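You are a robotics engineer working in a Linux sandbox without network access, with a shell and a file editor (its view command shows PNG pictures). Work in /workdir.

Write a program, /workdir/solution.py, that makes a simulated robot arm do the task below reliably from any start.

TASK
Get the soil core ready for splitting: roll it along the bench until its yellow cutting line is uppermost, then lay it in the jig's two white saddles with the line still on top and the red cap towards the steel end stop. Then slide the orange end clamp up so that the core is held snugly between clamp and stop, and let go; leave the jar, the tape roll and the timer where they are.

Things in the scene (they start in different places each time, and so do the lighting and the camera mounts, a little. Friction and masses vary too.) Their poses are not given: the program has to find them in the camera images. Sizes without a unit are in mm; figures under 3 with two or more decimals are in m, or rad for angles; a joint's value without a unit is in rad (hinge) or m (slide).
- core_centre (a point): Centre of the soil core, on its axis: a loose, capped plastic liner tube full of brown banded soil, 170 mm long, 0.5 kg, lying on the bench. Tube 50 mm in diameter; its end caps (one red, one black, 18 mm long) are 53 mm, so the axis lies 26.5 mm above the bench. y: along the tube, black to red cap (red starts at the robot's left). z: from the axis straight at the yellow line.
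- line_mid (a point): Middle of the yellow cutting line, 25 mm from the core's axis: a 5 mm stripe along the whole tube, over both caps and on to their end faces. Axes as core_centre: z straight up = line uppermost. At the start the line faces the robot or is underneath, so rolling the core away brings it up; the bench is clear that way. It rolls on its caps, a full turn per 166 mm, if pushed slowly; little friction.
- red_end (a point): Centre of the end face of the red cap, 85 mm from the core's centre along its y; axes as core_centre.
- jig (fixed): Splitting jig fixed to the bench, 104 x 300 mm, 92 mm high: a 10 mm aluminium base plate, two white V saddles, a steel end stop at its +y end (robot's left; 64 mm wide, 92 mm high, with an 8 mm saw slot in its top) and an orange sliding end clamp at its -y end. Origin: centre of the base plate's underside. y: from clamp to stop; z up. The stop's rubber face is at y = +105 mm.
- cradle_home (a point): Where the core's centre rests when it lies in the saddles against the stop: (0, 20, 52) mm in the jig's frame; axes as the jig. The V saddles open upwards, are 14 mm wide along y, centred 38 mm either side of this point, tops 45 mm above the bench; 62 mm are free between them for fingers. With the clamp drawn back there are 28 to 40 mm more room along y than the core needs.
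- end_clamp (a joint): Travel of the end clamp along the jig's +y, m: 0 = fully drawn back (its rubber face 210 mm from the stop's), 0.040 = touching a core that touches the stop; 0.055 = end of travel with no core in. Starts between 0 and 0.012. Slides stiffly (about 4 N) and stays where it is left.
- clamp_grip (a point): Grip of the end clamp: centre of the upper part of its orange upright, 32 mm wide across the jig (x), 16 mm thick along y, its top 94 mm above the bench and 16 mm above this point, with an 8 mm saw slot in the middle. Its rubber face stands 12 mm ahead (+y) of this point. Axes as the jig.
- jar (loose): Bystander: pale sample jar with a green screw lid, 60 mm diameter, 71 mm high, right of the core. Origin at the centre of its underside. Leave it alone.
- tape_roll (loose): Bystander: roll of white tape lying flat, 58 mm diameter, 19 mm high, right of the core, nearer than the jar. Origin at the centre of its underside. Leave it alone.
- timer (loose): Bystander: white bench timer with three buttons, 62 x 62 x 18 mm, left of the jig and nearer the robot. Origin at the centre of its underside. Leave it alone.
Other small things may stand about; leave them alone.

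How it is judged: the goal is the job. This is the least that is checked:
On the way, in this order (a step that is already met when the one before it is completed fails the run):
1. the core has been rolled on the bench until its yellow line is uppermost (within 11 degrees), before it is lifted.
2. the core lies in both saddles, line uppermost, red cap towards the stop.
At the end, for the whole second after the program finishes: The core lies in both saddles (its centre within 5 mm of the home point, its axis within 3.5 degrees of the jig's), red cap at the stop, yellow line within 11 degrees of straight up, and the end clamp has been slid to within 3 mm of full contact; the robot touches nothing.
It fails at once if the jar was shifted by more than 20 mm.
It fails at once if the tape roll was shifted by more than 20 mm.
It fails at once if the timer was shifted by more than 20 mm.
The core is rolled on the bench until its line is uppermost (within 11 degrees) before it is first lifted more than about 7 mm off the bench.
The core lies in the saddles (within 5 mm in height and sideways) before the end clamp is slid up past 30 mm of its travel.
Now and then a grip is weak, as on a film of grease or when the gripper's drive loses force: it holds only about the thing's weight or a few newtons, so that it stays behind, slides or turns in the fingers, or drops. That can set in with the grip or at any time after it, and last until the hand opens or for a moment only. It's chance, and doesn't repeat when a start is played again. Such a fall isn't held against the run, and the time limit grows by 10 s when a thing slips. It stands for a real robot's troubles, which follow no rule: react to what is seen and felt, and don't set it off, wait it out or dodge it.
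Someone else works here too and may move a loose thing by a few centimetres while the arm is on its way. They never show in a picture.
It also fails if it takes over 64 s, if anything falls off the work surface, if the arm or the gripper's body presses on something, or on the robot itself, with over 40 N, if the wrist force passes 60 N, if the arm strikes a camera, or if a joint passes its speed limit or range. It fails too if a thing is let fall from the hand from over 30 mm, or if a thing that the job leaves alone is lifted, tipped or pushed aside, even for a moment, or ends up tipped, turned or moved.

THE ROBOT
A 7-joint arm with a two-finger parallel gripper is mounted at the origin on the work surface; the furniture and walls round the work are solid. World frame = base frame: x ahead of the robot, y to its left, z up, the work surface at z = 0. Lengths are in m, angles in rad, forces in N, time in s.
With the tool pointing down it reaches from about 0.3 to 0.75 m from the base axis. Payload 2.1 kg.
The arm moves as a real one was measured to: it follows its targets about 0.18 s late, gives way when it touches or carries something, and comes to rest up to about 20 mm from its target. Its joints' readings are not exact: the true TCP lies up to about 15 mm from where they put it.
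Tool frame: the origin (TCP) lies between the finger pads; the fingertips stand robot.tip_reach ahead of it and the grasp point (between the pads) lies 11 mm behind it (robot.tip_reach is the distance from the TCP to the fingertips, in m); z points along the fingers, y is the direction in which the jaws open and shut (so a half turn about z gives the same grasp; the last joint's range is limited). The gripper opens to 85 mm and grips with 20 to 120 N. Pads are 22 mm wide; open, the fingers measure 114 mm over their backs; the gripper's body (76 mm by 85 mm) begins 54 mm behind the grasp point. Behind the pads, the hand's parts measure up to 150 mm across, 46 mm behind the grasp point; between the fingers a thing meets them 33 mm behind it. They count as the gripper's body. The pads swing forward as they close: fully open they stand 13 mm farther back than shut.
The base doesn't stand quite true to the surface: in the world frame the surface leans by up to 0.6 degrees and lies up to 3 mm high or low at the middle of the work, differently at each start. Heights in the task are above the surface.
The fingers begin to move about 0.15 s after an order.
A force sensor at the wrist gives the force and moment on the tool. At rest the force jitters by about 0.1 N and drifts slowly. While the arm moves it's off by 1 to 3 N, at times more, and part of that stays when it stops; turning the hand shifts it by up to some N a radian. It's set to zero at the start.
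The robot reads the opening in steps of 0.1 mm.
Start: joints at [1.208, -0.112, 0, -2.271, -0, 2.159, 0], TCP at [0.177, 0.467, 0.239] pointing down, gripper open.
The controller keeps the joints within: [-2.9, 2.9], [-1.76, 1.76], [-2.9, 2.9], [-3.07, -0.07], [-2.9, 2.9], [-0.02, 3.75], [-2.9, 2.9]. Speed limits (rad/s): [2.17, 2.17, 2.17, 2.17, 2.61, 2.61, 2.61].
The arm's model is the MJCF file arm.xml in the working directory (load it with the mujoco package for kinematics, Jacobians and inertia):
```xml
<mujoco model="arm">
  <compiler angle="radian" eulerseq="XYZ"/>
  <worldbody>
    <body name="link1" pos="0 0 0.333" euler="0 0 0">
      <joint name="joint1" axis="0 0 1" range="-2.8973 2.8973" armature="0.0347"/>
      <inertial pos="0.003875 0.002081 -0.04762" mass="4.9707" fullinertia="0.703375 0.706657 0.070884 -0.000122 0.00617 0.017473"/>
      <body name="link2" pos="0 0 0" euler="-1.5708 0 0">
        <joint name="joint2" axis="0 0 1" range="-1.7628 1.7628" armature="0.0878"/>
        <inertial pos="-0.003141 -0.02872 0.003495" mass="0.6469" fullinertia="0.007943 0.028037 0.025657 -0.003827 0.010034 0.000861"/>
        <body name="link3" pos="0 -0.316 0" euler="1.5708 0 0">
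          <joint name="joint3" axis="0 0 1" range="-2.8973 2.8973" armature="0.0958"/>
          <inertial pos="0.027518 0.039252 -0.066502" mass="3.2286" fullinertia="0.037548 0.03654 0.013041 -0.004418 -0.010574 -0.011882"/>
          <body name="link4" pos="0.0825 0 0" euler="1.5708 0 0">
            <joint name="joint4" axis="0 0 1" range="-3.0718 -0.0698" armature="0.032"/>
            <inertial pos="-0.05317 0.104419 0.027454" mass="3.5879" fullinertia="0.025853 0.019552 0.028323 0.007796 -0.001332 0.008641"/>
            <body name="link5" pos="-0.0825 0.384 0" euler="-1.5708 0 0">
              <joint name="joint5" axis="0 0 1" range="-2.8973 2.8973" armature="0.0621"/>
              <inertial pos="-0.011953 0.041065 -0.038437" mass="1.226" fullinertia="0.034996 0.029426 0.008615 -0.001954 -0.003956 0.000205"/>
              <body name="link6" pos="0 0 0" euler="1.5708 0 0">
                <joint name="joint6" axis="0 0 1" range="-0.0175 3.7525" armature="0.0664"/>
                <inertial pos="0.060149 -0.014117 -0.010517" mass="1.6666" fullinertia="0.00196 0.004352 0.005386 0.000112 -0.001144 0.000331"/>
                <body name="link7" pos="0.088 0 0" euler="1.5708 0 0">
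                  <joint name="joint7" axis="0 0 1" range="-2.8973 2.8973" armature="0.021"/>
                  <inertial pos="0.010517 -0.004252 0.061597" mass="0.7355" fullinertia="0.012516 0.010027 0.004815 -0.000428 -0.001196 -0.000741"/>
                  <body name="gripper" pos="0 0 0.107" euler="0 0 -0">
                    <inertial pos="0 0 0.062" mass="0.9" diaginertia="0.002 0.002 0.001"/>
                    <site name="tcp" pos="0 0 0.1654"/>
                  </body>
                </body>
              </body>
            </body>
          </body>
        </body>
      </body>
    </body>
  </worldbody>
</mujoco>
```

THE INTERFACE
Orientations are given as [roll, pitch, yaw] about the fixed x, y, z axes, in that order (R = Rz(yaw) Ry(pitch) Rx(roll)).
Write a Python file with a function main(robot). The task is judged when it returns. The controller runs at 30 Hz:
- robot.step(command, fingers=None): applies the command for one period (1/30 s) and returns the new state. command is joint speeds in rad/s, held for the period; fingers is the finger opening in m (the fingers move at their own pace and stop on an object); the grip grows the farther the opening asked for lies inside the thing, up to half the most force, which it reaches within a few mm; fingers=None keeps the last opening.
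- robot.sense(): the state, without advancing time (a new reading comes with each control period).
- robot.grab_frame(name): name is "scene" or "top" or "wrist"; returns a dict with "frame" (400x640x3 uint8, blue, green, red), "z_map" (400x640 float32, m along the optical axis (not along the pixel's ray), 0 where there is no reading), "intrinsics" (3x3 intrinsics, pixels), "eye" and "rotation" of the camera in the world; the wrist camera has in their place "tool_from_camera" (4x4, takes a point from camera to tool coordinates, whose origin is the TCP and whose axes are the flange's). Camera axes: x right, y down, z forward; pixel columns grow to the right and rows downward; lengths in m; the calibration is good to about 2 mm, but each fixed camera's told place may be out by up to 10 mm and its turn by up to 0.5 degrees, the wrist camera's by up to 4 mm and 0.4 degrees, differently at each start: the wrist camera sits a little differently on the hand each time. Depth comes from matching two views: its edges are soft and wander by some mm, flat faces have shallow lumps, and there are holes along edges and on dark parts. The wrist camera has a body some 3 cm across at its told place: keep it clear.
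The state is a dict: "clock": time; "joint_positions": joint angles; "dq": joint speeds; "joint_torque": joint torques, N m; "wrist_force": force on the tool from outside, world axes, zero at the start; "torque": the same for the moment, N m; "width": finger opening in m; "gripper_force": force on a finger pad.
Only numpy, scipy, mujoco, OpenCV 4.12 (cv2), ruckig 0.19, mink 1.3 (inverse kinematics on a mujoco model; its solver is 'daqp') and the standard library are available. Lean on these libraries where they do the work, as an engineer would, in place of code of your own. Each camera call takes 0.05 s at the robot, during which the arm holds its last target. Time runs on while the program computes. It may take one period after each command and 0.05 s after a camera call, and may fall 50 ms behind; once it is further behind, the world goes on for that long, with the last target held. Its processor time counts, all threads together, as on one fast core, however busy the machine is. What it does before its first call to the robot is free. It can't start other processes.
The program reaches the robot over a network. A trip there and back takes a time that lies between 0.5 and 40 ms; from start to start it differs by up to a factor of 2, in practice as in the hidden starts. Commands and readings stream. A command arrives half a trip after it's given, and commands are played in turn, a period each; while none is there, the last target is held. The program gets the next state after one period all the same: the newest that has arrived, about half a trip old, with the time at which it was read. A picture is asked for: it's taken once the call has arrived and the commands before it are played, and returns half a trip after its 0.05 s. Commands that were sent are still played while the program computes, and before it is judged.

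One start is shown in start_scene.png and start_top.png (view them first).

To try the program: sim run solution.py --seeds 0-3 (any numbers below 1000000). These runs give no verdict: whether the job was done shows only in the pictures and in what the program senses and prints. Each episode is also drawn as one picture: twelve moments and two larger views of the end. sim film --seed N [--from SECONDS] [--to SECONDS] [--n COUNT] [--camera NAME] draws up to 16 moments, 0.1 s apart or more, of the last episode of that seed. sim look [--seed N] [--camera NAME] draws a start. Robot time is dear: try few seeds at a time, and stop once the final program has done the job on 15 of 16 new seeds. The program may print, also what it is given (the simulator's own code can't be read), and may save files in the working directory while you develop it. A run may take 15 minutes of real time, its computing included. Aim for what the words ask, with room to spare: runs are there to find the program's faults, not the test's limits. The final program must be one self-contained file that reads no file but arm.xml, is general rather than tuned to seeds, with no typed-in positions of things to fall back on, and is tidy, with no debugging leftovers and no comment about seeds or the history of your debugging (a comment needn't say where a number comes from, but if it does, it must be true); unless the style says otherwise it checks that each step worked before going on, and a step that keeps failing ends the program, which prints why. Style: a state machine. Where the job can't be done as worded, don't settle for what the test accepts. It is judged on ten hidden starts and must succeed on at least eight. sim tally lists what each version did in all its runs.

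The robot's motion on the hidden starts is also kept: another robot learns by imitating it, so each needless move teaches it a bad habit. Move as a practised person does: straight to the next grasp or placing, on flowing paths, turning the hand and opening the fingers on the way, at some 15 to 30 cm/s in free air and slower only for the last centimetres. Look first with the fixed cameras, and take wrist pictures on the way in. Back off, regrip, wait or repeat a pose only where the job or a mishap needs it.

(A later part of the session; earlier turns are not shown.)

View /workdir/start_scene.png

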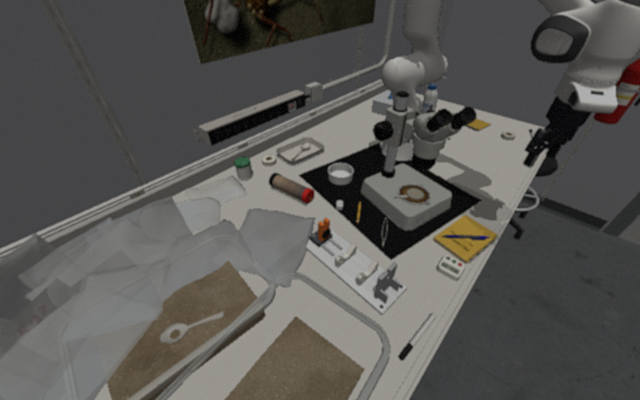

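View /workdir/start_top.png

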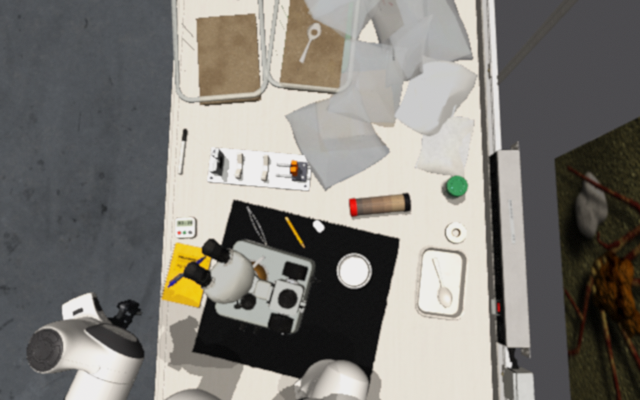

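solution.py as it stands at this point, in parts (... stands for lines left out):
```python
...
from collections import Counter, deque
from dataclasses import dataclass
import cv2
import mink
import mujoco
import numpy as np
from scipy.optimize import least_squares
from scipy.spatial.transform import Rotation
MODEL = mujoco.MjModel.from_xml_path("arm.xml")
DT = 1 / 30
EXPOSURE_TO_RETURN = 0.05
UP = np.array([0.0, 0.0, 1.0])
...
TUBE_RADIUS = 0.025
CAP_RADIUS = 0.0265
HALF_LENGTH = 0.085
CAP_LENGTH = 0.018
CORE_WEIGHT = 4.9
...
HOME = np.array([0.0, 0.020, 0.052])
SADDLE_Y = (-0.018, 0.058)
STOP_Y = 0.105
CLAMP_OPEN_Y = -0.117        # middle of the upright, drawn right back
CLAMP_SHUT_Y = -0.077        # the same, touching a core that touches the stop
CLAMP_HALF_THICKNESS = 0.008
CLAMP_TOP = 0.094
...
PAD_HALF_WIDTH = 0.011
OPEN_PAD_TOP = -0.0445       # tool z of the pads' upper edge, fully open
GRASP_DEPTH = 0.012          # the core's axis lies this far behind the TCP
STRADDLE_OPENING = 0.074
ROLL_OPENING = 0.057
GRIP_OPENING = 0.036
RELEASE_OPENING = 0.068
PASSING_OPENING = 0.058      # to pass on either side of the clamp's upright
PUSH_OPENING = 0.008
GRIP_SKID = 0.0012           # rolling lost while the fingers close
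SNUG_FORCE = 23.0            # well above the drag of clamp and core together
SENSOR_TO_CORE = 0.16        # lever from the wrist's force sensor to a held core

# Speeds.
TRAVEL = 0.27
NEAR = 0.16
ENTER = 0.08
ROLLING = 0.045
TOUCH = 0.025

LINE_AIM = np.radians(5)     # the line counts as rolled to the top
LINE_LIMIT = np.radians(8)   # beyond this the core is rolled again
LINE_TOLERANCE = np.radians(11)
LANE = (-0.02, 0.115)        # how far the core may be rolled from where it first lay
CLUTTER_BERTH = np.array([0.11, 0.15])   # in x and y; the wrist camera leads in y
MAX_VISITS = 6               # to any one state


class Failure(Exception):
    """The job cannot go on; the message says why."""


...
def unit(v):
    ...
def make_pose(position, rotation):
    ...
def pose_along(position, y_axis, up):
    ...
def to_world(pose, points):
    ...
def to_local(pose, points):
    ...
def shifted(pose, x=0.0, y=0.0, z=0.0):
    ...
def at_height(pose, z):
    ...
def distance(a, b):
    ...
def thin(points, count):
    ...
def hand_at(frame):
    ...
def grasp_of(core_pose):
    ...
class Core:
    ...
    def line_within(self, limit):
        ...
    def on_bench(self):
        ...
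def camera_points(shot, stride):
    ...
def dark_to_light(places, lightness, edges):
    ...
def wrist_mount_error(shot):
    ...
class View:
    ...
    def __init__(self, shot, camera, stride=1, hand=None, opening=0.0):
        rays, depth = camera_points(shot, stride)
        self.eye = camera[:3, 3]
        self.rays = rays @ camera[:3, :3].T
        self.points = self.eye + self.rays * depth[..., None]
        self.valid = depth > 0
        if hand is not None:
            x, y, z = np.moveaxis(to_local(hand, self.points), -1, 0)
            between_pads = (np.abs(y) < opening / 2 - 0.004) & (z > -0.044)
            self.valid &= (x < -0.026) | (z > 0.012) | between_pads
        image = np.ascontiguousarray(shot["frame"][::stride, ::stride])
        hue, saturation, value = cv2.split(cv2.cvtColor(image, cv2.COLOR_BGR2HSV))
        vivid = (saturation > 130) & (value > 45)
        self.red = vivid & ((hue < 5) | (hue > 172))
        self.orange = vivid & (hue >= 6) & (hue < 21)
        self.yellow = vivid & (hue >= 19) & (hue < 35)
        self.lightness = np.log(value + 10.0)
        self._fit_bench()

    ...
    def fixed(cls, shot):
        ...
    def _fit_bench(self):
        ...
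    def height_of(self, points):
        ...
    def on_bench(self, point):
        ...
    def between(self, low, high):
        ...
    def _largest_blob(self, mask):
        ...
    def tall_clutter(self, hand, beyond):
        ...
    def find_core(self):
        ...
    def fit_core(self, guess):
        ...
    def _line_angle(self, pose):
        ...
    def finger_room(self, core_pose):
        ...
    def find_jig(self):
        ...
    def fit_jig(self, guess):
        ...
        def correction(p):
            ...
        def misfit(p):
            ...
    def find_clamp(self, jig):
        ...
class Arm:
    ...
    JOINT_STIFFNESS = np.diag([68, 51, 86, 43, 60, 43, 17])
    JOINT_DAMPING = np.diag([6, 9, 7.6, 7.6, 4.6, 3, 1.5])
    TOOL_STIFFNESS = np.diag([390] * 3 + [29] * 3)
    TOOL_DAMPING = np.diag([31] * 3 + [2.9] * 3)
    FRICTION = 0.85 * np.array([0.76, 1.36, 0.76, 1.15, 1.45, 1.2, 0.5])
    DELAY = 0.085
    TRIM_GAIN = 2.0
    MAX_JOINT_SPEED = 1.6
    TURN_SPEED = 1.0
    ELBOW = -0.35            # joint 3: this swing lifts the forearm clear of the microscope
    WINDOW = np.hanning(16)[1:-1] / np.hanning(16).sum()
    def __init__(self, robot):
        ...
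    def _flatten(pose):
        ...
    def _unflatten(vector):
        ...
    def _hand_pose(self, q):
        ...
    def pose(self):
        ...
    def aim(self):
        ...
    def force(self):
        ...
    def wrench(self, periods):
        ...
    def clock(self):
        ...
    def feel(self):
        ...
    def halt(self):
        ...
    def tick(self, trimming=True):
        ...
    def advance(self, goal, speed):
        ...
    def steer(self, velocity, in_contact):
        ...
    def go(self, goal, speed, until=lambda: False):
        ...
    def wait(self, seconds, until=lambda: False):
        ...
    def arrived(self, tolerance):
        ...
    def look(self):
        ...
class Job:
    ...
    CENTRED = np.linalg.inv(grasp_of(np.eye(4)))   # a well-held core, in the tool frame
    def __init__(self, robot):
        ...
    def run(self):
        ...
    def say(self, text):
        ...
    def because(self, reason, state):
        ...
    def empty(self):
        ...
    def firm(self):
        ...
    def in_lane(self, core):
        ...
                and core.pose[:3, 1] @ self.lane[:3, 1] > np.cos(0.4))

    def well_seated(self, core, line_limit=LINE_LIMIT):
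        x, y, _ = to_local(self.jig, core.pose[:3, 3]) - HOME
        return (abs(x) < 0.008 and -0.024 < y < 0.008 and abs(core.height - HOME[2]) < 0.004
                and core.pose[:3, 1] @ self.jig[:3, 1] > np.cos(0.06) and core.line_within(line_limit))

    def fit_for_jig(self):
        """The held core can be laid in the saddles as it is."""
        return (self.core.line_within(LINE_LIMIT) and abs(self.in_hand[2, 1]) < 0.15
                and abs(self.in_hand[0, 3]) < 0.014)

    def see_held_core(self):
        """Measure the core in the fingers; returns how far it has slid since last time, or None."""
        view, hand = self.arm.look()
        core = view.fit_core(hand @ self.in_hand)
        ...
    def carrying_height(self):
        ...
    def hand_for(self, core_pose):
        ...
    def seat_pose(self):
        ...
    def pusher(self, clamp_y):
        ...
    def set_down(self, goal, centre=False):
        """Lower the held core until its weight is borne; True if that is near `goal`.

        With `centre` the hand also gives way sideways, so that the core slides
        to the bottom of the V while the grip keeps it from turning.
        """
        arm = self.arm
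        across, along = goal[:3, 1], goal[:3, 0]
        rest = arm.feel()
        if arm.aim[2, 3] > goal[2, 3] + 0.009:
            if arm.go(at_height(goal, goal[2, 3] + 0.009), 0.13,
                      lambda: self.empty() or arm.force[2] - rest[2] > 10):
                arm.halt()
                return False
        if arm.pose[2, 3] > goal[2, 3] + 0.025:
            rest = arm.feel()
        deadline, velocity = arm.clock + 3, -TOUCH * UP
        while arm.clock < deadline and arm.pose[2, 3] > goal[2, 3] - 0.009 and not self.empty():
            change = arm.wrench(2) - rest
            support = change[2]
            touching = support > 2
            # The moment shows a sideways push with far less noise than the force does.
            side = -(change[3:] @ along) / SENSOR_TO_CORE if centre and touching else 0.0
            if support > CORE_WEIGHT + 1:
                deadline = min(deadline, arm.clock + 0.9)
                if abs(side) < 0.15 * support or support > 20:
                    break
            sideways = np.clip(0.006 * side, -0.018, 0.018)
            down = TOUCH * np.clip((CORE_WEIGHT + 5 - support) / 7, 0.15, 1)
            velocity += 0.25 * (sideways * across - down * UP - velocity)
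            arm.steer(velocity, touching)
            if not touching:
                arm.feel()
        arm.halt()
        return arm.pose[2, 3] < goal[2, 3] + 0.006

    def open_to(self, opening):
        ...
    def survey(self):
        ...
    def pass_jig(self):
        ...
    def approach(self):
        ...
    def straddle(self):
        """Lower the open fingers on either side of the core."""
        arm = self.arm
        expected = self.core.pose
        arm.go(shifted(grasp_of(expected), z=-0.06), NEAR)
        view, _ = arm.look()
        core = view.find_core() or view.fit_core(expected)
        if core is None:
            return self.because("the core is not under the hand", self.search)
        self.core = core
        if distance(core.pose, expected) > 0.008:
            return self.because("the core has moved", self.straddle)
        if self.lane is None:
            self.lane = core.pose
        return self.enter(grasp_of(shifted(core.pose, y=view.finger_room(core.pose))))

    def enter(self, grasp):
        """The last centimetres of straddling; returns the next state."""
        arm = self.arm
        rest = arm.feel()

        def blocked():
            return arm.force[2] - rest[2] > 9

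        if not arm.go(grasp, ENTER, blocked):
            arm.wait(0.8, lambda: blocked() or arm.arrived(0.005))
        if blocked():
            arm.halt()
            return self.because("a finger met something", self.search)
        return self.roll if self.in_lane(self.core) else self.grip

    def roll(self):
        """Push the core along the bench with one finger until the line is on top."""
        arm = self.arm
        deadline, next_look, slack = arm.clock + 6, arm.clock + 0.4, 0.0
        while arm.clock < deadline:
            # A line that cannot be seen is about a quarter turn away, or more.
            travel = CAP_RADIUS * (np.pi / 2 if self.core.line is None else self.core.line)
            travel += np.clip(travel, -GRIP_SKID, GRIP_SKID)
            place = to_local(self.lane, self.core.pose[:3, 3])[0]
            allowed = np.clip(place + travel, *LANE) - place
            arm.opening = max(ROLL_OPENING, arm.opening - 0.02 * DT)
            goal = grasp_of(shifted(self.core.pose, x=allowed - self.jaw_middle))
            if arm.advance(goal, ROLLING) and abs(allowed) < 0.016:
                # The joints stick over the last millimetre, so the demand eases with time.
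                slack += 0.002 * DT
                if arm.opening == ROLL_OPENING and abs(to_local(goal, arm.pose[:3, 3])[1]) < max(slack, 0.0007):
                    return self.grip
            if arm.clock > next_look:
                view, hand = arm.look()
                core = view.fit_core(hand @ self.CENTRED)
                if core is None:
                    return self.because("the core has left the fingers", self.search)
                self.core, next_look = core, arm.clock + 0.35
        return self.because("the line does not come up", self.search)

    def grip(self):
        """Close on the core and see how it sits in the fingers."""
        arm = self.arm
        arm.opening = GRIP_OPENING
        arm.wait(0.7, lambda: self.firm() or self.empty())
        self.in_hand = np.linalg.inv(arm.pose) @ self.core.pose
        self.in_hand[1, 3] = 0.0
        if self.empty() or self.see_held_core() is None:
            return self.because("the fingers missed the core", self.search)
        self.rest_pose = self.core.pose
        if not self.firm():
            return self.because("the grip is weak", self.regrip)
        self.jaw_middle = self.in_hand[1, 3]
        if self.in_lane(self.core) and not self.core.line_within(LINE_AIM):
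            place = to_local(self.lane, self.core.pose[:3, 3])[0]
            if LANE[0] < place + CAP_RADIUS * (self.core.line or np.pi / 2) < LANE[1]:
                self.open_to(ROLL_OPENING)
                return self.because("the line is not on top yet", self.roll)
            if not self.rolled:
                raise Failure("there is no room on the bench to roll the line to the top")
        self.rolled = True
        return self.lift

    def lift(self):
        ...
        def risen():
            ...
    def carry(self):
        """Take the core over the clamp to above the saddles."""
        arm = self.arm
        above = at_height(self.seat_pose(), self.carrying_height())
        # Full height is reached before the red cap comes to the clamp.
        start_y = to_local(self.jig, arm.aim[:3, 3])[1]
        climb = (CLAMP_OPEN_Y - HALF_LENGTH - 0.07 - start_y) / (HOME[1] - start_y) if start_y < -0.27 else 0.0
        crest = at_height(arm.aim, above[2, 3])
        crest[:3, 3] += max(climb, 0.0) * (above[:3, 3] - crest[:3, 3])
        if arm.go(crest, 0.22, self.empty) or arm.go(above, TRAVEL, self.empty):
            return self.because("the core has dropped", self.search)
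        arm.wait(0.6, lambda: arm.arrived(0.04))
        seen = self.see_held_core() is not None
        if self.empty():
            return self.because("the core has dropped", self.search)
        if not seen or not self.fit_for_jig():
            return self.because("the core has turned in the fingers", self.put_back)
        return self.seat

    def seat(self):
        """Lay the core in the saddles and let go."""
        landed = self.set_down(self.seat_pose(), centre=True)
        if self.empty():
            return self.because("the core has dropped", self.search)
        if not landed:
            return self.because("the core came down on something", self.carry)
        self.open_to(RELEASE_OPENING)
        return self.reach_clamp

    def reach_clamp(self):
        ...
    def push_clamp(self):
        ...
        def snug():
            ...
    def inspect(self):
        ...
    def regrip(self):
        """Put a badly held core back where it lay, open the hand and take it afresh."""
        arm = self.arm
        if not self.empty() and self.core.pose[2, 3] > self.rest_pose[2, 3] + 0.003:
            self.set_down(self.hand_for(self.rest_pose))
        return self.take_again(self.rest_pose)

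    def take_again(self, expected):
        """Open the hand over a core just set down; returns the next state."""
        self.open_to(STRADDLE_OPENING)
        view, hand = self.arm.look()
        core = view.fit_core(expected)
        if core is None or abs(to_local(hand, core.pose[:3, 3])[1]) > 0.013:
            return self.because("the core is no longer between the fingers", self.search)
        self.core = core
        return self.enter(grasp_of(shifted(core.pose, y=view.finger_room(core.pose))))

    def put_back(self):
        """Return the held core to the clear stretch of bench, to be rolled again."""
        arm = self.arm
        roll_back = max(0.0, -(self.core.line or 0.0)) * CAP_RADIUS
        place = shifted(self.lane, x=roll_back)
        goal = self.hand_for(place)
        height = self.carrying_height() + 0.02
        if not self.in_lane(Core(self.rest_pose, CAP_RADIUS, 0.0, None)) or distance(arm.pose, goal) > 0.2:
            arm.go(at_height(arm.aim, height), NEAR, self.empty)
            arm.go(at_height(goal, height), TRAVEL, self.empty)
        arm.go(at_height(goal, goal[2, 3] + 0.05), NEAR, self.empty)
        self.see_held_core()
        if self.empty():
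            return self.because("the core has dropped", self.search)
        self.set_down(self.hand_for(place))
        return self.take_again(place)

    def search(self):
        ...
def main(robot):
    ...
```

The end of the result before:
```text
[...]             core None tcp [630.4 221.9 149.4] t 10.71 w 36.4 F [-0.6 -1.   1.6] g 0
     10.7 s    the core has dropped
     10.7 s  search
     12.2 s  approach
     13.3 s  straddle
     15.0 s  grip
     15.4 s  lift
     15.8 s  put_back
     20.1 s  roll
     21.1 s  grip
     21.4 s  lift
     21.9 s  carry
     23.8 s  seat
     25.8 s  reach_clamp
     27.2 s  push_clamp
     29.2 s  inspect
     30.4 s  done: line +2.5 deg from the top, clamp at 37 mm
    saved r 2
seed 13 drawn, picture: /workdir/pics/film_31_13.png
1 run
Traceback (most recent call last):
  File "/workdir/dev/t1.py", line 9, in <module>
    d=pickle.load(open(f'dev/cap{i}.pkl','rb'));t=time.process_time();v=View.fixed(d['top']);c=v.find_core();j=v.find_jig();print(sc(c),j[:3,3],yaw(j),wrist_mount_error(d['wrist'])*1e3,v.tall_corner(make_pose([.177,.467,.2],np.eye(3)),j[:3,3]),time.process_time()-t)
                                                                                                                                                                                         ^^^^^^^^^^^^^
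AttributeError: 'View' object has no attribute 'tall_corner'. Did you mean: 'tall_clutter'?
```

```bash
cd /workdir; python - <<'E'
s=open('solution.py').read()
def rep(a,b):
    global s
    assert s.count(a)==1,a
    s=s.replace(a,b)
rep("(saturation > 130)","(saturation > 110)");rep("(hue >= 19) & (hue < 35)","(hue >= 20) & (hue < 35)")
rep("ENTER = 0.08","ENTER = 0.10")
rep('''0.009), 0.13,
''','''0.009), 0.15,
''')
rep('''                arm.halt()
                return False
''','''                arm.halt()
                return arm.pose[2, 3] < goal[2, 3] + SAFE_FALL
''')
rep("return arm.pose[2, 3] < goal[2, 3] + 0.006","return arm.pose[2, 3] < goal[2, 3] + SAFE_FALL")
rep("MAX_VISITS = 6","SAFE_FALL = 0.02             # a core that lands higher than this is not let go\nMAX_VISITS = 6")
rep('''        if self.lane is None:
            self.lane = core.pose
        return self.enter(grasp_of(shifted(core.pose, y=view.finger_room(core.pose))))

    def enter(self, grasp):
        """The last centimetres of straddling; returns the next state."""
        arm = self.arm
''','''        return self.enter(view)

    def enter(self, view):
        """The last centimetres of straddling the core seen in `view`; returns the next state."""
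        arm, core = self.arm, self.core
        if not self.rolled and (self.lane is None or not self.in_lane(core)):
            self.lane = core.pose
        grasp = grasp_of(shifted(core.pose, y=0.0 if self.in_lane(core) else view.finger_room(core.pose)))
''')
rep("return self.roll if self.in_lane(self.core) else self.grip","return self.roll if self.in_lane(core) else self.grip")
rep("        return self.enter(grasp_of(shifted(core.pose, y=view.finger_room(core.pose))))","        return self.enter(view)")
rep('''        if self.in_lane(self.core) and not self.core.line_within(LINE_AIM):
            place = to_local(self.lane, self.core.pose[:3, 3])[0]
            if LANE[0] < place + CAP_RADIUS * (self.core.line or np.pi / 2) < LANE[1]:
''','''        if not self.core.line_within(LINE_AIM):
            if self.in_lane(self.core) and abs(self.roll_ahead()) > 0.002:
''')
rep('''            # A line that cannot be seen is about a quarter turn away, or more.
            travel = CAP_RADIUS * (np.pi / 2 if self.core.line is None else self.core.line)
            travel += np.clip(travel, -GRIP_SKID, GRIP_SKID)
            place = to_local(self.lane, self.core.pose[:3, 3])[0]
            allowed = np.clip(place + travel, *LANE) - place
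''','''            travel = self.roll_ahead()
''')
rep("x=allowed - self","x=travel - self");rep("abs(allowed) < 0.016","abs(travel) < 0.016")
rep('''    def fit_for_jig(self):
        """The held core can be laid in the saddles as it is."""
        return (self.core.line_within(LINE_LIMIT) and abs(self.in_hand[2, 1]) < 0.15
''','''    def roll_ahead(self):
        """How far the core has yet to roll for its line to be on top, within the lane."""
        # A line that cannot be seen is about a quarter turn away, or more.
        travel = CAP_RADIUS * (np.pi / 2 if self.core.line is None else self.core.line)
        travel += np.clip(travel, -GRIP_SKID, GRIP_SKID)
        place = to_local(self.lane, self.core.pose[:3, 3])[0]
        return np.clip(place + travel, *LANE) - place

    def fit_for_jig(self):
        """The held core can be laid in the saddles as it is."""
        return (self.core.line_within(LINE_LIMIT) and abs(self.in_hand[2, 1]) < 0.35
''')
rep('''        if not self.empty() and self.core.pose[2, 3] > self.rest_pose[2, 3] + 0.003:
            self.set_down(self.hand_for(self.rest_pose))
''','''        goal = self.hand_for(self.rest_pose)
        if not self.empty() and self.arm.pose[2, 3] > goal[2, 3] + 0.002:
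            self.set_down(goal)
''')
rep('''open the hand and take it afresh."""
        arm = self.arm
''','''open the hand and take it afresh."""
''')
rep('''        height = self.carrying_height() + 0.02
        if not self.in_lane(Core(self.rest_pose, CAP_RADIUS, 0.0, None)) or distance(arm.pose, goal) > 0.2:
            arm.go(at_height(arm.aim, height), NEAR, self.empty)
            arm.go(at_height(goal, height), TRAVEL, self.empty)
''','''        if np.linalg.norm(arm.pose[:2, 3] - goal[:2, 3]) > 0.05 or arm.pose[:3, 0] @ goal[:3, 0] < 0.9:
            height = self.carrying_height() + 0.02
            arm.go(at_height(arm.aim, height), NEAR, self.empty)
            arm.go(at_height(goal, height), TRAVEL, self.empty)
''')
rep('''        self.set_down(self.hand_for(place))
''','''        if not self.set_down(self.hand_for(place)) and not self.empty():
            return self.because("the core came down on something", self.put_back)
''')
rep('''        climb = (CLAMP_OPEN_Y - HALF_LENGTH - 0.07 - start_y) / (HOME[1] - start_y) if start_y < -0.27 else 0.0
        crest = at_height(arm.aim, above[2, 3])
        crest[:3, 3] += max(climb, 0.0) * (above[:3, 3] - crest[:3, 3])
''','''        crest_y = CLAMP_OPEN_Y - HALF_LENGTH - 0.07
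        crest = at_height(arm.aim, above[2, 3])
        if start_y < crest_y:
            crest[:3, 3] += (crest_y - start_y) / (HOME[1] - start_y) * (above[:3, 3] - crest[:3, 3])
''')
rep('''        if self.empty():
            return self.because("the core has dropped", self.search)
        if not seen or''','''        if self.empty() or not (seen or self.firm()):
            return self.because("the core has dropped", self.search)
        if not seen or''')
open('solution.py','w').write(s)
E
sed -n '/^class Job/,$p' solution.py; awk 'length>115' solution.py; python -m pyflakes solution.py 2>&1 | head -3
```

```text
class Job:
    """Each state does one step, checks it, and returns the next state.

    survey > pass_jig > approach > straddle > roll > grip > lift > carry > seat
    > reach_clamp > push_clamp > inspect; after a mishap: regrip, put_back, search.
    """

    CENTRED = np.linalg.inv(grasp_of(np.eye(4)))   # a well-held core, in the tool frame

    def __init__(self, robot):
        self.robot = robot
        self.arm = Arm(robot)
        self.jig = None          # pose of the jig
        self.clamp_y = None      # place of the clamp's upright along the jig
        self.core = None         # the core as last seen
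        self.lane = None         # the core's first pose: the bench is clear from there on
        self.in_hand = None      # the core's pose in the tool frame
        self.jaw_middle = 0.0    # tool y at which the camera sees a gripped core
        self.clutter = None      # plan view of the tall things near the base
        self.rest_pose = None    # where the core lay when it was gripped
        self.rolled = False      # the line has been rolled to the top once
        self.pressed = False     # the last push on the clamp met the stop

    def run(self):
        visits = Counter()
        state = self.survey
        while state is not None:
            visits[state.__name__] += 1
            if visits[state.__name__] > MAX_VISITS:
                raise Failure(f"step '{state.__name__}' was tried {MAX_VISITS} times without success")
            self.say(state.__name__)
            state = state()

    def say(self, text):
        print(f"{self.arm.clock:5.1f} s  {text}")

    def because(self, reason, state):
        self.say(f"  {reason}")
        return state

    # -- checks

    def empty(self):
        return self.arm.state["width"] < 2 * TUBE_RADIUS - 0.008

    def firm(self):
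        return self.arm.state["gripper_force"] > 25

    def in_lane(self, core):
        x, y, _ = to_local(self.lane, core.pose[:3, 3])
        return (core.on_bench and LANE[0] - 0.01 < x < LANE[1] + 0.01 and abs(y) < 0.04
                and core.pose[:3, 1] @ self.lane[:3, 1] > np.cos(0.4))

    def well_seated(self, core, line_limit=LINE_LIMIT):
        x, y, _ = to_local(self.jig, core.pose[:3, 3]) - HOME
        return (abs(x) < 0.008 and -0.024 < y < 0.008 and abs(core.height - HOME[2]) < 0.004
                and core.pose[:3, 1] @ self.jig[:3, 1] > np.cos(0.06) and core.line_within(line_limit))

    def roll_ahead(self):
        """How far the core has yet to roll for its line to be on top, within the lane."""
        # A line that cannot be seen is about a quarter turn away, or more.
        travel = CAP_RADIUS * (np.pi / 2 if self.core.line is None else self.core.line)
        travel += np.clip(travel, -GRIP_SKID, GRIP_SKID)
        place = to_local(self.lane, self.core.pose[:3, 3])[0]
        return np.clip(place + travel, *LANE) - place

    def fit_for_jig(self):
        """The held core can be laid in the saddles as it is."""
        return (self.core.line_within(LINE_LIMIT) and abs(self.in_hand[2, 1]) < 0.35
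                and abs(self.in_hand[0, 3]) < 0.014)

    def see_held_core(self):
        """Measure the core in the fingers; returns how far it has slid since last time, or None."""
        view, hand = self.arm.look()
        core = view.fit_core(hand @ self.in_hand)
        if core is None:
            return None
        before, self.in_hand, self.core = self.in_hand, np.linalg.inv(hand) @ core.pose, core
        return distance(before, self.in_hand)

    # -- hand poses

    def carrying_height(self):
        """TCP height at which a held core clears the clamp and the stop."""
        return self.jig[2, 3] + CLAMP_TOP + CAP_RADIUS + 0.010

    def hand_for(self, core_pose):
        """Hand pose that brings the held core to `core_pose`, tilting the hand only slightly."""
        axis = self.in_hand[:3, 1]
        turn = Rotation.from_rotvec([0, np.clip(axis[2], -0.06, 0.06), -axis[1]]).as_matrix()
        rotation = grasp_of(core_pose)[:3, :3] @ turn
        return make_pose(core_pose[:3, 3] - rotation @ self.in_hand[:3, 3], rotation)

    def seat_pose(self):
        """Hand pose that lays the held core in the saddles, a little short of the stop."""
        gap = min(0.012, (CLAMP_SHUT_Y - self.clamp_y) / 2)
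        return self.hand_for(shifted(self.jig, HOME[0], HOME[1] - gap, HOME[2]))

    def pusher(self, clamp_y):
        """Hand pose with the fingertips against the back of the clamp's upright."""
        back = clamp_y - CLAMP_HALF_THICKNESS - PAD_HALF_WIDTH
        return hand_at(shifted(self.jig, y=back, z=CLAMP_TOP - 0.010))

    # -- shared moves

    def set_down(self, goal, centre=False):
        """Lower the held core until its weight is borne; True if that is near `goal`.

        With `centre` the hand also gives way sideways, so that the core slides
        to the bottom of the V while the grip keeps it from turning.
        """
        arm = self.arm
        across, along = goal[:3, 1], goal[:3, 0]
        rest = arm.feel()
        if arm.aim[2, 3] > goal[2, 3] + 0.009:
            if arm.go(at_height(goal, goal[2, 3] + 0.009), 0.15,
                      lambda: self.empty() or arm.force[2] - rest[2] > 10):
                arm.halt()
                return arm.pose[2, 3] < goal[2, 3] + SAFE_FALL
        if arm.pose[2, 3] > goal[2, 3] + 0.025:
            rest = arm.feel()
        deadline, velocity = arm.clock + 3, -TOUCH * UP
        while arm.clock < deadline and arm.pose[2, 3] > goal[2, 3] - 0.009 and not self.empty():
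            change = arm.wrench(2) - rest
            support = change[2]
            touching = support > 2
            # The moment shows a sideways push with far less noise than the force does.
            side = -(change[3:] @ along) / SENSOR_TO_CORE if centre and touching else 0.0
            if support > CORE_WEIGHT + 1:
                deadline = min(deadline, arm.clock + 0.9)
                if abs(side) < 0.15 * support or support > 20:
                    break
            sideways = np.clip(0.006 * side, -0.018, 0.018)
            down = TOUCH * np.clip((CORE_WEIGHT + 5 - support) / 7, 0.15, 1)
            velocity += 0.25 * (sideways * across - down * UP - velocity)
            arm.steer(velocity, touching)
            if not touching:
                arm.feel()
        arm.halt()
        return arm.pose[2, 3] < goal[2, 3] + SAFE_FALL

    def open_to(self, opening):
        arm = self.arm
        arm.opening = opening
        if not arm.wait(1.2, lambda: arm.state["width"] > opening - 0.006):
            raise Failure("the fingers do not open")

    # -- states

    def survey(self):
        """Find the core and the jig from above, and calibrate the wrist camera on the fingers."""
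        top = View.fixed(self.robot.grab_frame("top"))
        self.core = top.find_core() or View.fixed(self.robot.grab_frame("scene")).find_core()
        self.jig = top.find_jig()
        if self.core is None or self.jig is None:
            return self.because(f"the {'core' if self.core is None else 'jig'} is not in view", self.survey)
        self.clutter = top.tall_clutter(self.arm.pose, self.jig[:3, 3])
        self.arm.mount_error = wrist_mount_error(self.robot.grab_frame("wrist"))
        self.arm.state = self.robot.sense()
        return self.pass_jig

    def pass_jig(self):
        """Head for the core round the tall clutter, measuring the jig in passing."""
        arm = self.arm
        over_jig = hand_at(shifted(self.jig, y=0.02, z=0.18))
        arm.opening = STRADDLE_OPENING
        if len(self.clutter) and arm.pose[0, 3] < self.clutter[:, 0].max():
            corner = self.clutter.max(axis=0) + CLUTTER_BERTH
            arm.go(make_pose([*corner, arm.pose[2, 3]], over_jig[:3, :3]), TRAVEL)
        arm.go(over_jig, TRAVEL)
        onward = shifted(over_jig, x=-0.15)
        arm.go(onward, 0.22, lambda: to_local(self.jig, arm.pose[:3, 3])[1] < -0.015)
        view, hand = arm.look()
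        arm.advance(onward, 0.22)
        jig = view.fit_jig(self.jig)
        if jig is None:
            return self.because("the jig could not be measured", self.pass_jig)
        self.clamp_y = to_local(jig, view.find_clamp(jig))[1]
        # A bench that seems to lean mostly means a tilted view, which displaces what lies below.
        jig[:3, 3] += (view.normal - UP) * (view.height_of(hand[:3, 3]) - HOME[2])
        self.jig = jig
        return self.approach

    def approach(self):
        """Come in over the core and find it with the wrist camera."""
        arm = self.arm
        arm.opening = STRADDLE_OPENING
        grasp = grasp_of(self.core.pose)
        arm.go(at_height(grasp, grasp[2, 3] + 0.12), TRAVEL)
        core = arm.look()[0].find_core()
        if core is None:
            return self.because("the core is not where it was", self.search)
        self.core = core
        return self.straddle

    def straddle(self):
        """Lower the open fingers on either side of the core."""
        arm = self.arm
        expected = self.core.pose
        arm.go(shifted(grasp_of(expected), z=-0.06), NEAR)
        view, _ = arm.look()
        core = view.find_core() or view.fit_core(expected)
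        if core is None:
            return self.because("the core is not under the hand", self.search)
        self.core = core
        if distance(core.pose, expected) > 0.008:
            return self.because("the core has moved", self.straddle)
        return self.enter(view)

    def enter(self, view):
        """The last centimetres of straddling the core seen in `view`; returns the next state."""
        arm, core = self.arm, self.core
        if not self.rolled and (self.lane is None or not self.in_lane(core)):
            self.lane = core.pose
        grasp = grasp_of(shifted(core.pose, y=0.0 if self.in_lane(core) else view.finger_room(core.pose)))
        rest = arm.feel()

        def blocked():
            return arm.force[2] - rest[2] > 9

        if not arm.go(grasp, ENTER, blocked):
            arm.wait(0.8, lambda: blocked() or arm.arrived(0.005))
        if blocked():
            arm.halt()
            return self.because("a finger met something", self.search)
        return self.roll if self.in_lane(core) else self.grip

    def roll(self):
        """Push the core along the bench with one finger until the line is on top."""
        arm = self.arm
        deadline, next_look, slack = arm.clock + 6, arm.clock + 0.4, 0.0
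        while arm.clock < deadline:
            travel = self.roll_ahead()
            arm.opening = max(ROLL_OPENING, arm.opening - 0.02 * DT)
            goal = grasp_of(shifted(self.core.pose, x=travel - self.jaw_middle))
            if arm.advance(goal, ROLLING) and abs(travel) < 0.016:
                # The joints stick over the last millimetre, so the demand eases with time.
                slack += 0.002 * DT
                if arm.opening == ROLL_OPENING and abs(to_local(goal, arm.pose[:3, 3])[1]) < max(slack, 0.0007):
                    return self.grip
            if arm.clock > next_look:
                view, hand = arm.look()
                core = view.fit_core(hand @ self.CENTRED)
                if core is None:
                    return self.because("the core has left the fingers", self.search)
                self.core, next_look = core, arm.clock + 0.35
        return self.because("the line does not come up", self.search)

    def grip(self):
        """Close on the core and see how it sits in the fingers."""
        arm = self.arm
        arm.opening = GRIP_OPENING
        arm.wait(0.7, lambda: self.firm() or self.empty())
        self.in_hand = np.linalg.inv(arm.pose) @ self.core.pose
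        self.in_hand[1, 3] = 0.0
        if self.empty() or self.see_held_core() is None:
            return self.because("the fingers missed the core", self.search)
        self.rest_pose = self.core.pose
        if not self.firm():
            return self.because("the grip is weak", self.regrip)
        self.jaw_middle = self.in_hand[1, 3]
        if not self.core.line_within(LINE_AIM):
            if self.in_lane(self.core) and abs(self.roll_ahead()) > 0.002:
                self.open_to(ROLL_OPENING)
                return self.because("the line is not on top yet", self.roll)
            if not self.rolled:
                raise Failure("there is no room on the bench to roll the line to the top")
        self.rolled = True
        return self.lift

    def lift(self):
        """Raise the core and make sure that it comes along."""
        arm = self.arm
        start = arm.pose
        arm.feel()

        def risen():
            return arm.pose[2, 3] > start[2, 3] + 0.008

        if not arm.go(at_height(start, start[2, 3] + 0.06), NEAR, risen):
            arm.wait(0.5, risen)
        slid = self.see_held_core()
        if slid is None or slid > 0.004 or not self.firm():
            arm.halt()
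            return self.because("the core slips in the fingers", self.regrip)
        return self.carry if self.fit_for_jig() else self.put_back

    def carry(self):
        """Take the core over the clamp to above the saddles."""
        arm = self.arm
        above = at_height(self.seat_pose(), self.carrying_height())
        # Full height is reached before the red cap comes to the clamp.
        start_y = to_local(self.jig, arm.aim[:3, 3])[1]
        crest_y = CLAMP_OPEN_Y - HALF_LENGTH - 0.07
        crest = at_height(arm.aim, above[2, 3])
        if start_y < crest_y:
            crest[:3, 3] += (crest_y - start_y) / (HOME[1] - start_y) * (above[:3, 3] - crest[:3, 3])
        if arm.go(crest, 0.22, self.empty) or arm.go(above, TRAVEL, self.empty):
            return self.because("the core has dropped", self.search)
        arm.wait(0.6, lambda: arm.arrived(0.04))
        seen = self.see_held_core() is not None
        if self.empty() or not (seen or self.firm()):
            return self.because("the core has dropped", self.search)
        if not seen or not self.fit_for_jig():
            return self.because("the core has turned in the fingers", self.put_back)
        return self.seat

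    def seat(self):
        """Lay the core in the saddles and let go."""
        landed = self.set_down(self.seat_pose(), centre=True)
        if self.empty():
            return self.because("the core has dropped", self.search)
        if not landed:
            return self.because("the core came down on something", self.carry)
        self.open_to(RELEASE_OPENING)
        return self.reach_clamp

    def reach_clamp(self):
        """Draw the open hand back past the clamp, checking the core on the way."""
        arm = self.arm
        behind = self.pusher(self.clamp_y - 0.012)
        arm.go(at_height(arm.aim, behind[2, 3]), NEAR)
        arm.go(behind, 0.2, lambda: to_local(self.jig, arm.pose[:3, 3])[1] < -0.01)
        view, _ = arm.look()
        arm.advance(behind, 0.2)
        core = view.fit_core(shifted(self.jig, HOME[0], HOME[1] - 0.012, HOME[2]))
        if core is None or not self.well_seated(core):
            return self.because("the core does not lie right in the saddles", self.search)
        self.jig = shifted(self.jig, x=to_local(self.jig, core.pose[:3, 3])[0])
        arm.opening = PASSING_OPENING
        arm.go(self.pusher(self.clamp_y - 0.012), 0.2)
        arm.wait(0.8, lambda: arm.arrived(0.015))
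        return self.push_clamp

    def push_clamp(self):
        """Push the clamp, and with it the core, until the stop resists."""
        arm = self.arm
        arm.opening = PUSH_OPENING
        arm.wait(1.0, lambda: arm.state["width"] < PASSING_OPENING - 0.002)
        rest = arm.feel()[:3]

        def snug():
            return (rest - arm.force) @ self.jig[:3, 1] > SNUG_FORCE

        if not arm.go(self.pusher(CLAMP_SHUT_Y + 0.008), 0.07, snug):
            if not arm.go(self.pusher(CLAMP_SHUT_Y + 0.03), 0.04, snug):
                arm.wait(1.0, snug)
        self.pressed = snug()
        arm.halt()
        return self.inspect

    def inspect(self):
        """Lift the hand away and check core, line and clamp."""
        arm = self.arm
        here = to_local(self.jig, arm.pose[:3, 3])[1]
        arm.go(hand_at(shifted(self.jig, y=here - 0.018, z=CLAMP_TOP - 0.005)), ENTER)
        arm.opening = RELEASE_OPENING
        arm.go(hand_at(shifted(self.jig, y=here - 0.022, z=CLAMP_TOP + 0.045)), NEAR)
        arm.wait(1.0, lambda: arm.arrived(0.004))
        view, _ = arm.look()
        core, clamp = view.fit_core(shifted(self.jig, *HOME)), view.find_clamp(self.jig)
        if core is None or clamp is None:
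            raise Failure("the core and the clamp are not both in view, so the result is unchecked")
        if not self.well_seated(core, LINE_TOLERANCE):
            raise Failure("the core has shifted in the jig while it was clamped")
        self.clamp_y = to_local(self.jig, clamp)[1]
        if not self.pressed or self.clamp_y < CLAMP_SHUT_Y - 0.007:
            arm.go(self.pusher(self.clamp_y - 0.012), NEAR)
            return self.because("the clamp is not home", self.push_clamp)
        self.say(f"done: line {np.degrees(core.line):+.1f} deg from the top, "
                 f"clamp at {1000 * (self.clamp_y - CLAMP_OPEN_Y):.0f} mm")
        return None

    def regrip(self):
        """Put a badly held core back where it lay, open the hand and take it afresh."""
        goal = self.hand_for(self.rest_pose)
        if not self.empty() and self.arm.pose[2, 3] > goal[2, 3] + 0.002:
            self.set_down(goal)
        return self.take_again(self.rest_pose)

    def take_again(self, expected):
        """Open the hand over a core just set down; returns the next state."""
        self.open_to(STRADDLE_OPENING)
        view, hand = self.arm.look()
        core = view.fit_core(expected)
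        if core is None or abs(to_local(hand, core.pose[:3, 3])[1]) > 0.013:
            return self.because("the core is no longer between the fingers", self.search)
        self.core = core
        return self.enter(view)

    def put_back(self):
        """Return the held core to the clear stretch of bench, to be rolled again."""
        arm = self.arm
        roll_back = max(0.0, -(self.core.line or 0.0)) * CAP_RADIUS
        place = shifted(self.lane, x=roll_back)
        goal = self.hand_for(place)
        if np.linalg.norm(arm.pose[:2, 3] - goal[:2, 3]) > 0.05 or arm.pose[:3, 0] @ goal[:3, 0] < 0.9:
            height = self.carrying_height() + 0.02
            arm.go(at_height(arm.aim, height), NEAR, self.empty)
            arm.go(at_height(goal, height), TRAVEL, self.empty)
        arm.go(at_height(goal, goal[2, 3] + 0.05), NEAR, self.empty)
        self.see_held_core()
        if self.empty():
            return self.because("the core has dropped", self.search)
        if not self.set_down(self.hand_for(place)) and not self.empty():
            return self.because("the core came down on something", self.put_back)
        return self.take_again(place)

    def search(self):
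        """Rise, and find the core wherever it has come to rest."""
        arm = self.arm
        self.open_to(STRADDLE_OPENING)
        arm.go(at_height(arm.aim, self.jig[2, 3] + 0.2), 0.2)
        previous = None
        for _ in range(10):
            arm.wait(0.3)
            core = (arm.look()[0].find_core()
                    or View.fixed(self.robot.grab_frame("scene")).find_core()
                    or View.fixed(self.robot.grab_frame("top")).find_core())
            if core is not None and previous is not None and distance(core.pose, previous.pose) < 0.004:
                break
            previous = core
        else:
            raise Failure("the core is lost, or does not come to rest")
        self.core = core
        if self.well_seated(core):
            arm.go(hand_at(shifted(self.jig, y=0.0, z=0.12)), NEAR)
            return self.reach_clamp
        centre = core.pose[:3, 3]
        if len(self.clutter) and np.linalg.norm(self.clutter - centre[:2], axis=1).min() < 0.16:
            raise Failure("the core lies too near the tall clutter for the arm to reach it")
        if not 0.3 < np.hypot(*centre[:2]) < 0.76 or core.pose[:2, 1] @ unit(centre[:2]) < -0.85:
            raise Failure("the core lies out of the hand's reach")
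        return self.approach


def main(robot):
    job = Job(robot)
    try:
        job.run()
    except Failure as failure:
        job.say(f"stopped: {failure}")
        weight = np.interp(radius - TUBE_RADIUS, [-0.014, -0.004, 0.004, 0.014, 0.022, 0.03], [-1, 1, 1, -1, -1, 0])
```

```bash
cd /workdir; python - <<'E'
s=open('solution.py').read()
def rep(a,b):
    global s
    assert s.count(a)==1,a
    s=s.replace(a,b)
rep('''        weight = np.interp(radius - TUBE_RADIUS, [-0.014, -0.004, 0.004, 0.014, 0.022, 0.03], [-1, 1, 1, -1, -1, 0])
''','''        weight = np.interp(radius - TUBE_RADIUS,
                           [-0.014, -0.004, 0.004, 0.014, 0.022, 0.03], [-1, 1, 1, -1, -1, 0])
''')
rep('''        if arm.go(crest, 0.22, self.empty) or arm.go(above, TRAVEL, self.empty):
            return self.because("the core has dropped", self.search)
''','''        if arm.go(crest, 0.22, lambda: not self.firm()) and not arm.wait(0.1, self.empty):
            return self.because("the grip has weakened", self.regrip)
        if arm.go(above, TRAVEL, self.empty):
            return self.because("the core has dropped", self.search)
''')
rep('''        if self.empty() or not (seen or self.firm()):
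''','''        if arm.wait(0.0 if seen else 0.3, self.empty):
''')
rep('''        """Put a badly held core back where it lay, open the hand and take it afresh."""
        goal = self.hand_for(self.rest_pose)
        if not self.empty() and self.arm.pose[2, 3] > goal[2, 3] + 0.002:
            self.set_down(goal)
''','''        """Put a badly held core back where it lay, open the hand and take it afresh."""
        goal = self.hand_for(self.rest_pose)
        if not self.empty() and self.arm.pose[2, 3] > goal[2, 3] + 0.002:
            if not self.set_down(goal) and not self.empty():
                return self.because("the core came down on something", self.put_back)
''')
rep('''        if core is None or abs(to_local(hand, core.pose[:3, 3])[1]) > 0.013:
''','''        if core is None or abs(to_local(hand, core.pose[:3, 3])[1]) > 0.013 or distance(hand, core.pose) > 0.08:
''')
open('solution.py','w').write(s)
E
rm -f dev/r*.pkl; F='s  (survey|pass_jig|approach|straddle|roll|grip|lift|carry|seat|reach_clamp|push_clamp|inspect)$|printed|drawn'
sim run solution.py --seeds 100-103 | grep -vE "$F"; sim run solution.py --seeds 104-107 | grep -vE "$F"; ls -t pics | head -8
```

```text
seed 100: ran (17.55 s, 0.05 s of it while the program computed)
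  peaks (forces smoothed over 0.04 s; joint_speed as a share of its limit): {'wrist_N': 26.62, 'joint_speed': 0.37}
     16.2 s  done: line +0.6 deg from the top, clamp at 37 mm
seed 101: ran (18.27 s, 0.05 s of it while the program computed)
  peaks (forces smoothed over 0.04 s; joint_speed as a share of its limit): {'wrist_N': 25.94, 'joint_speed': 0.38}
     17.0 s  done: line +0.5 deg from the top, clamp at 37 mm
seed 102: ran (17.84 s)
  peaks (forces smoothed over 0.04 s; joint_speed as a share of its limit): {'wrist_N': 25.87, 'joint_speed': 0.38}; upsets: ['core was moved 26 mm at 3.5 s']
     16.5 s  done: line +0.9 deg from the top, clamp at 39 mm
seed 103: ran (17.22 s)
  peaks (forces smoothed over 0.04 s; joint_speed as a share of its limit): {'wrist_N': 25.09, 'joint_speed': 0.38}; upsets: ['core was moved 18 mm at 3.5 s']
     15.9 s  done: line -0.2 deg from the top, clamp at 37 mm
4 run
seed 104: ran (17.85 s)
  peaks (forces smoothed over 0.04 s; joint_speed as a share of its limit): {'wrist_N': 25.74, 'joint_speed': 0.35}
     16.6 s  done: line +0.4 deg from the top, clamp at 39 mm
seed 105: ran (17.57 s, 0.05 s of it while the program computed)
  peaks (forces smoothed over 0.04 s; joint_speed as a share of its limit): {'wrist_N': 26.29, 'joint_speed': 0.39}; upsets: ['core was moved 29 mm at 3.6 s']
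     16.3 s  done: line +0.3 deg from the top, clamp at 37 mm
seed 106: ran (17.17 s, 0.05 s of it while the program computed)
  peaks (forces smoothed over 0.04 s; joint_speed as a share of its limit): {'wrist_N': 26.4, 'joint_speed': 0.32}
     15.9 s  done: line -0.5 deg from the top, clamp at 41 mm
seed 107: ran (17.14 s)
  peaks (forces smoothed over 0.04 s; joint_speed as a share of its limit): {'wrist_N': 26.44, 'joint_speed': 0.36}
     15.8 s  done: line +0.9 deg from the top, clamp at 37 mm
4 run
film_39_107.png
film_39_106.png
film_39_105.png
film_39_104.png
film_35_103.png
film_35_102.png
film_35_101.png
film_35_100.png
```

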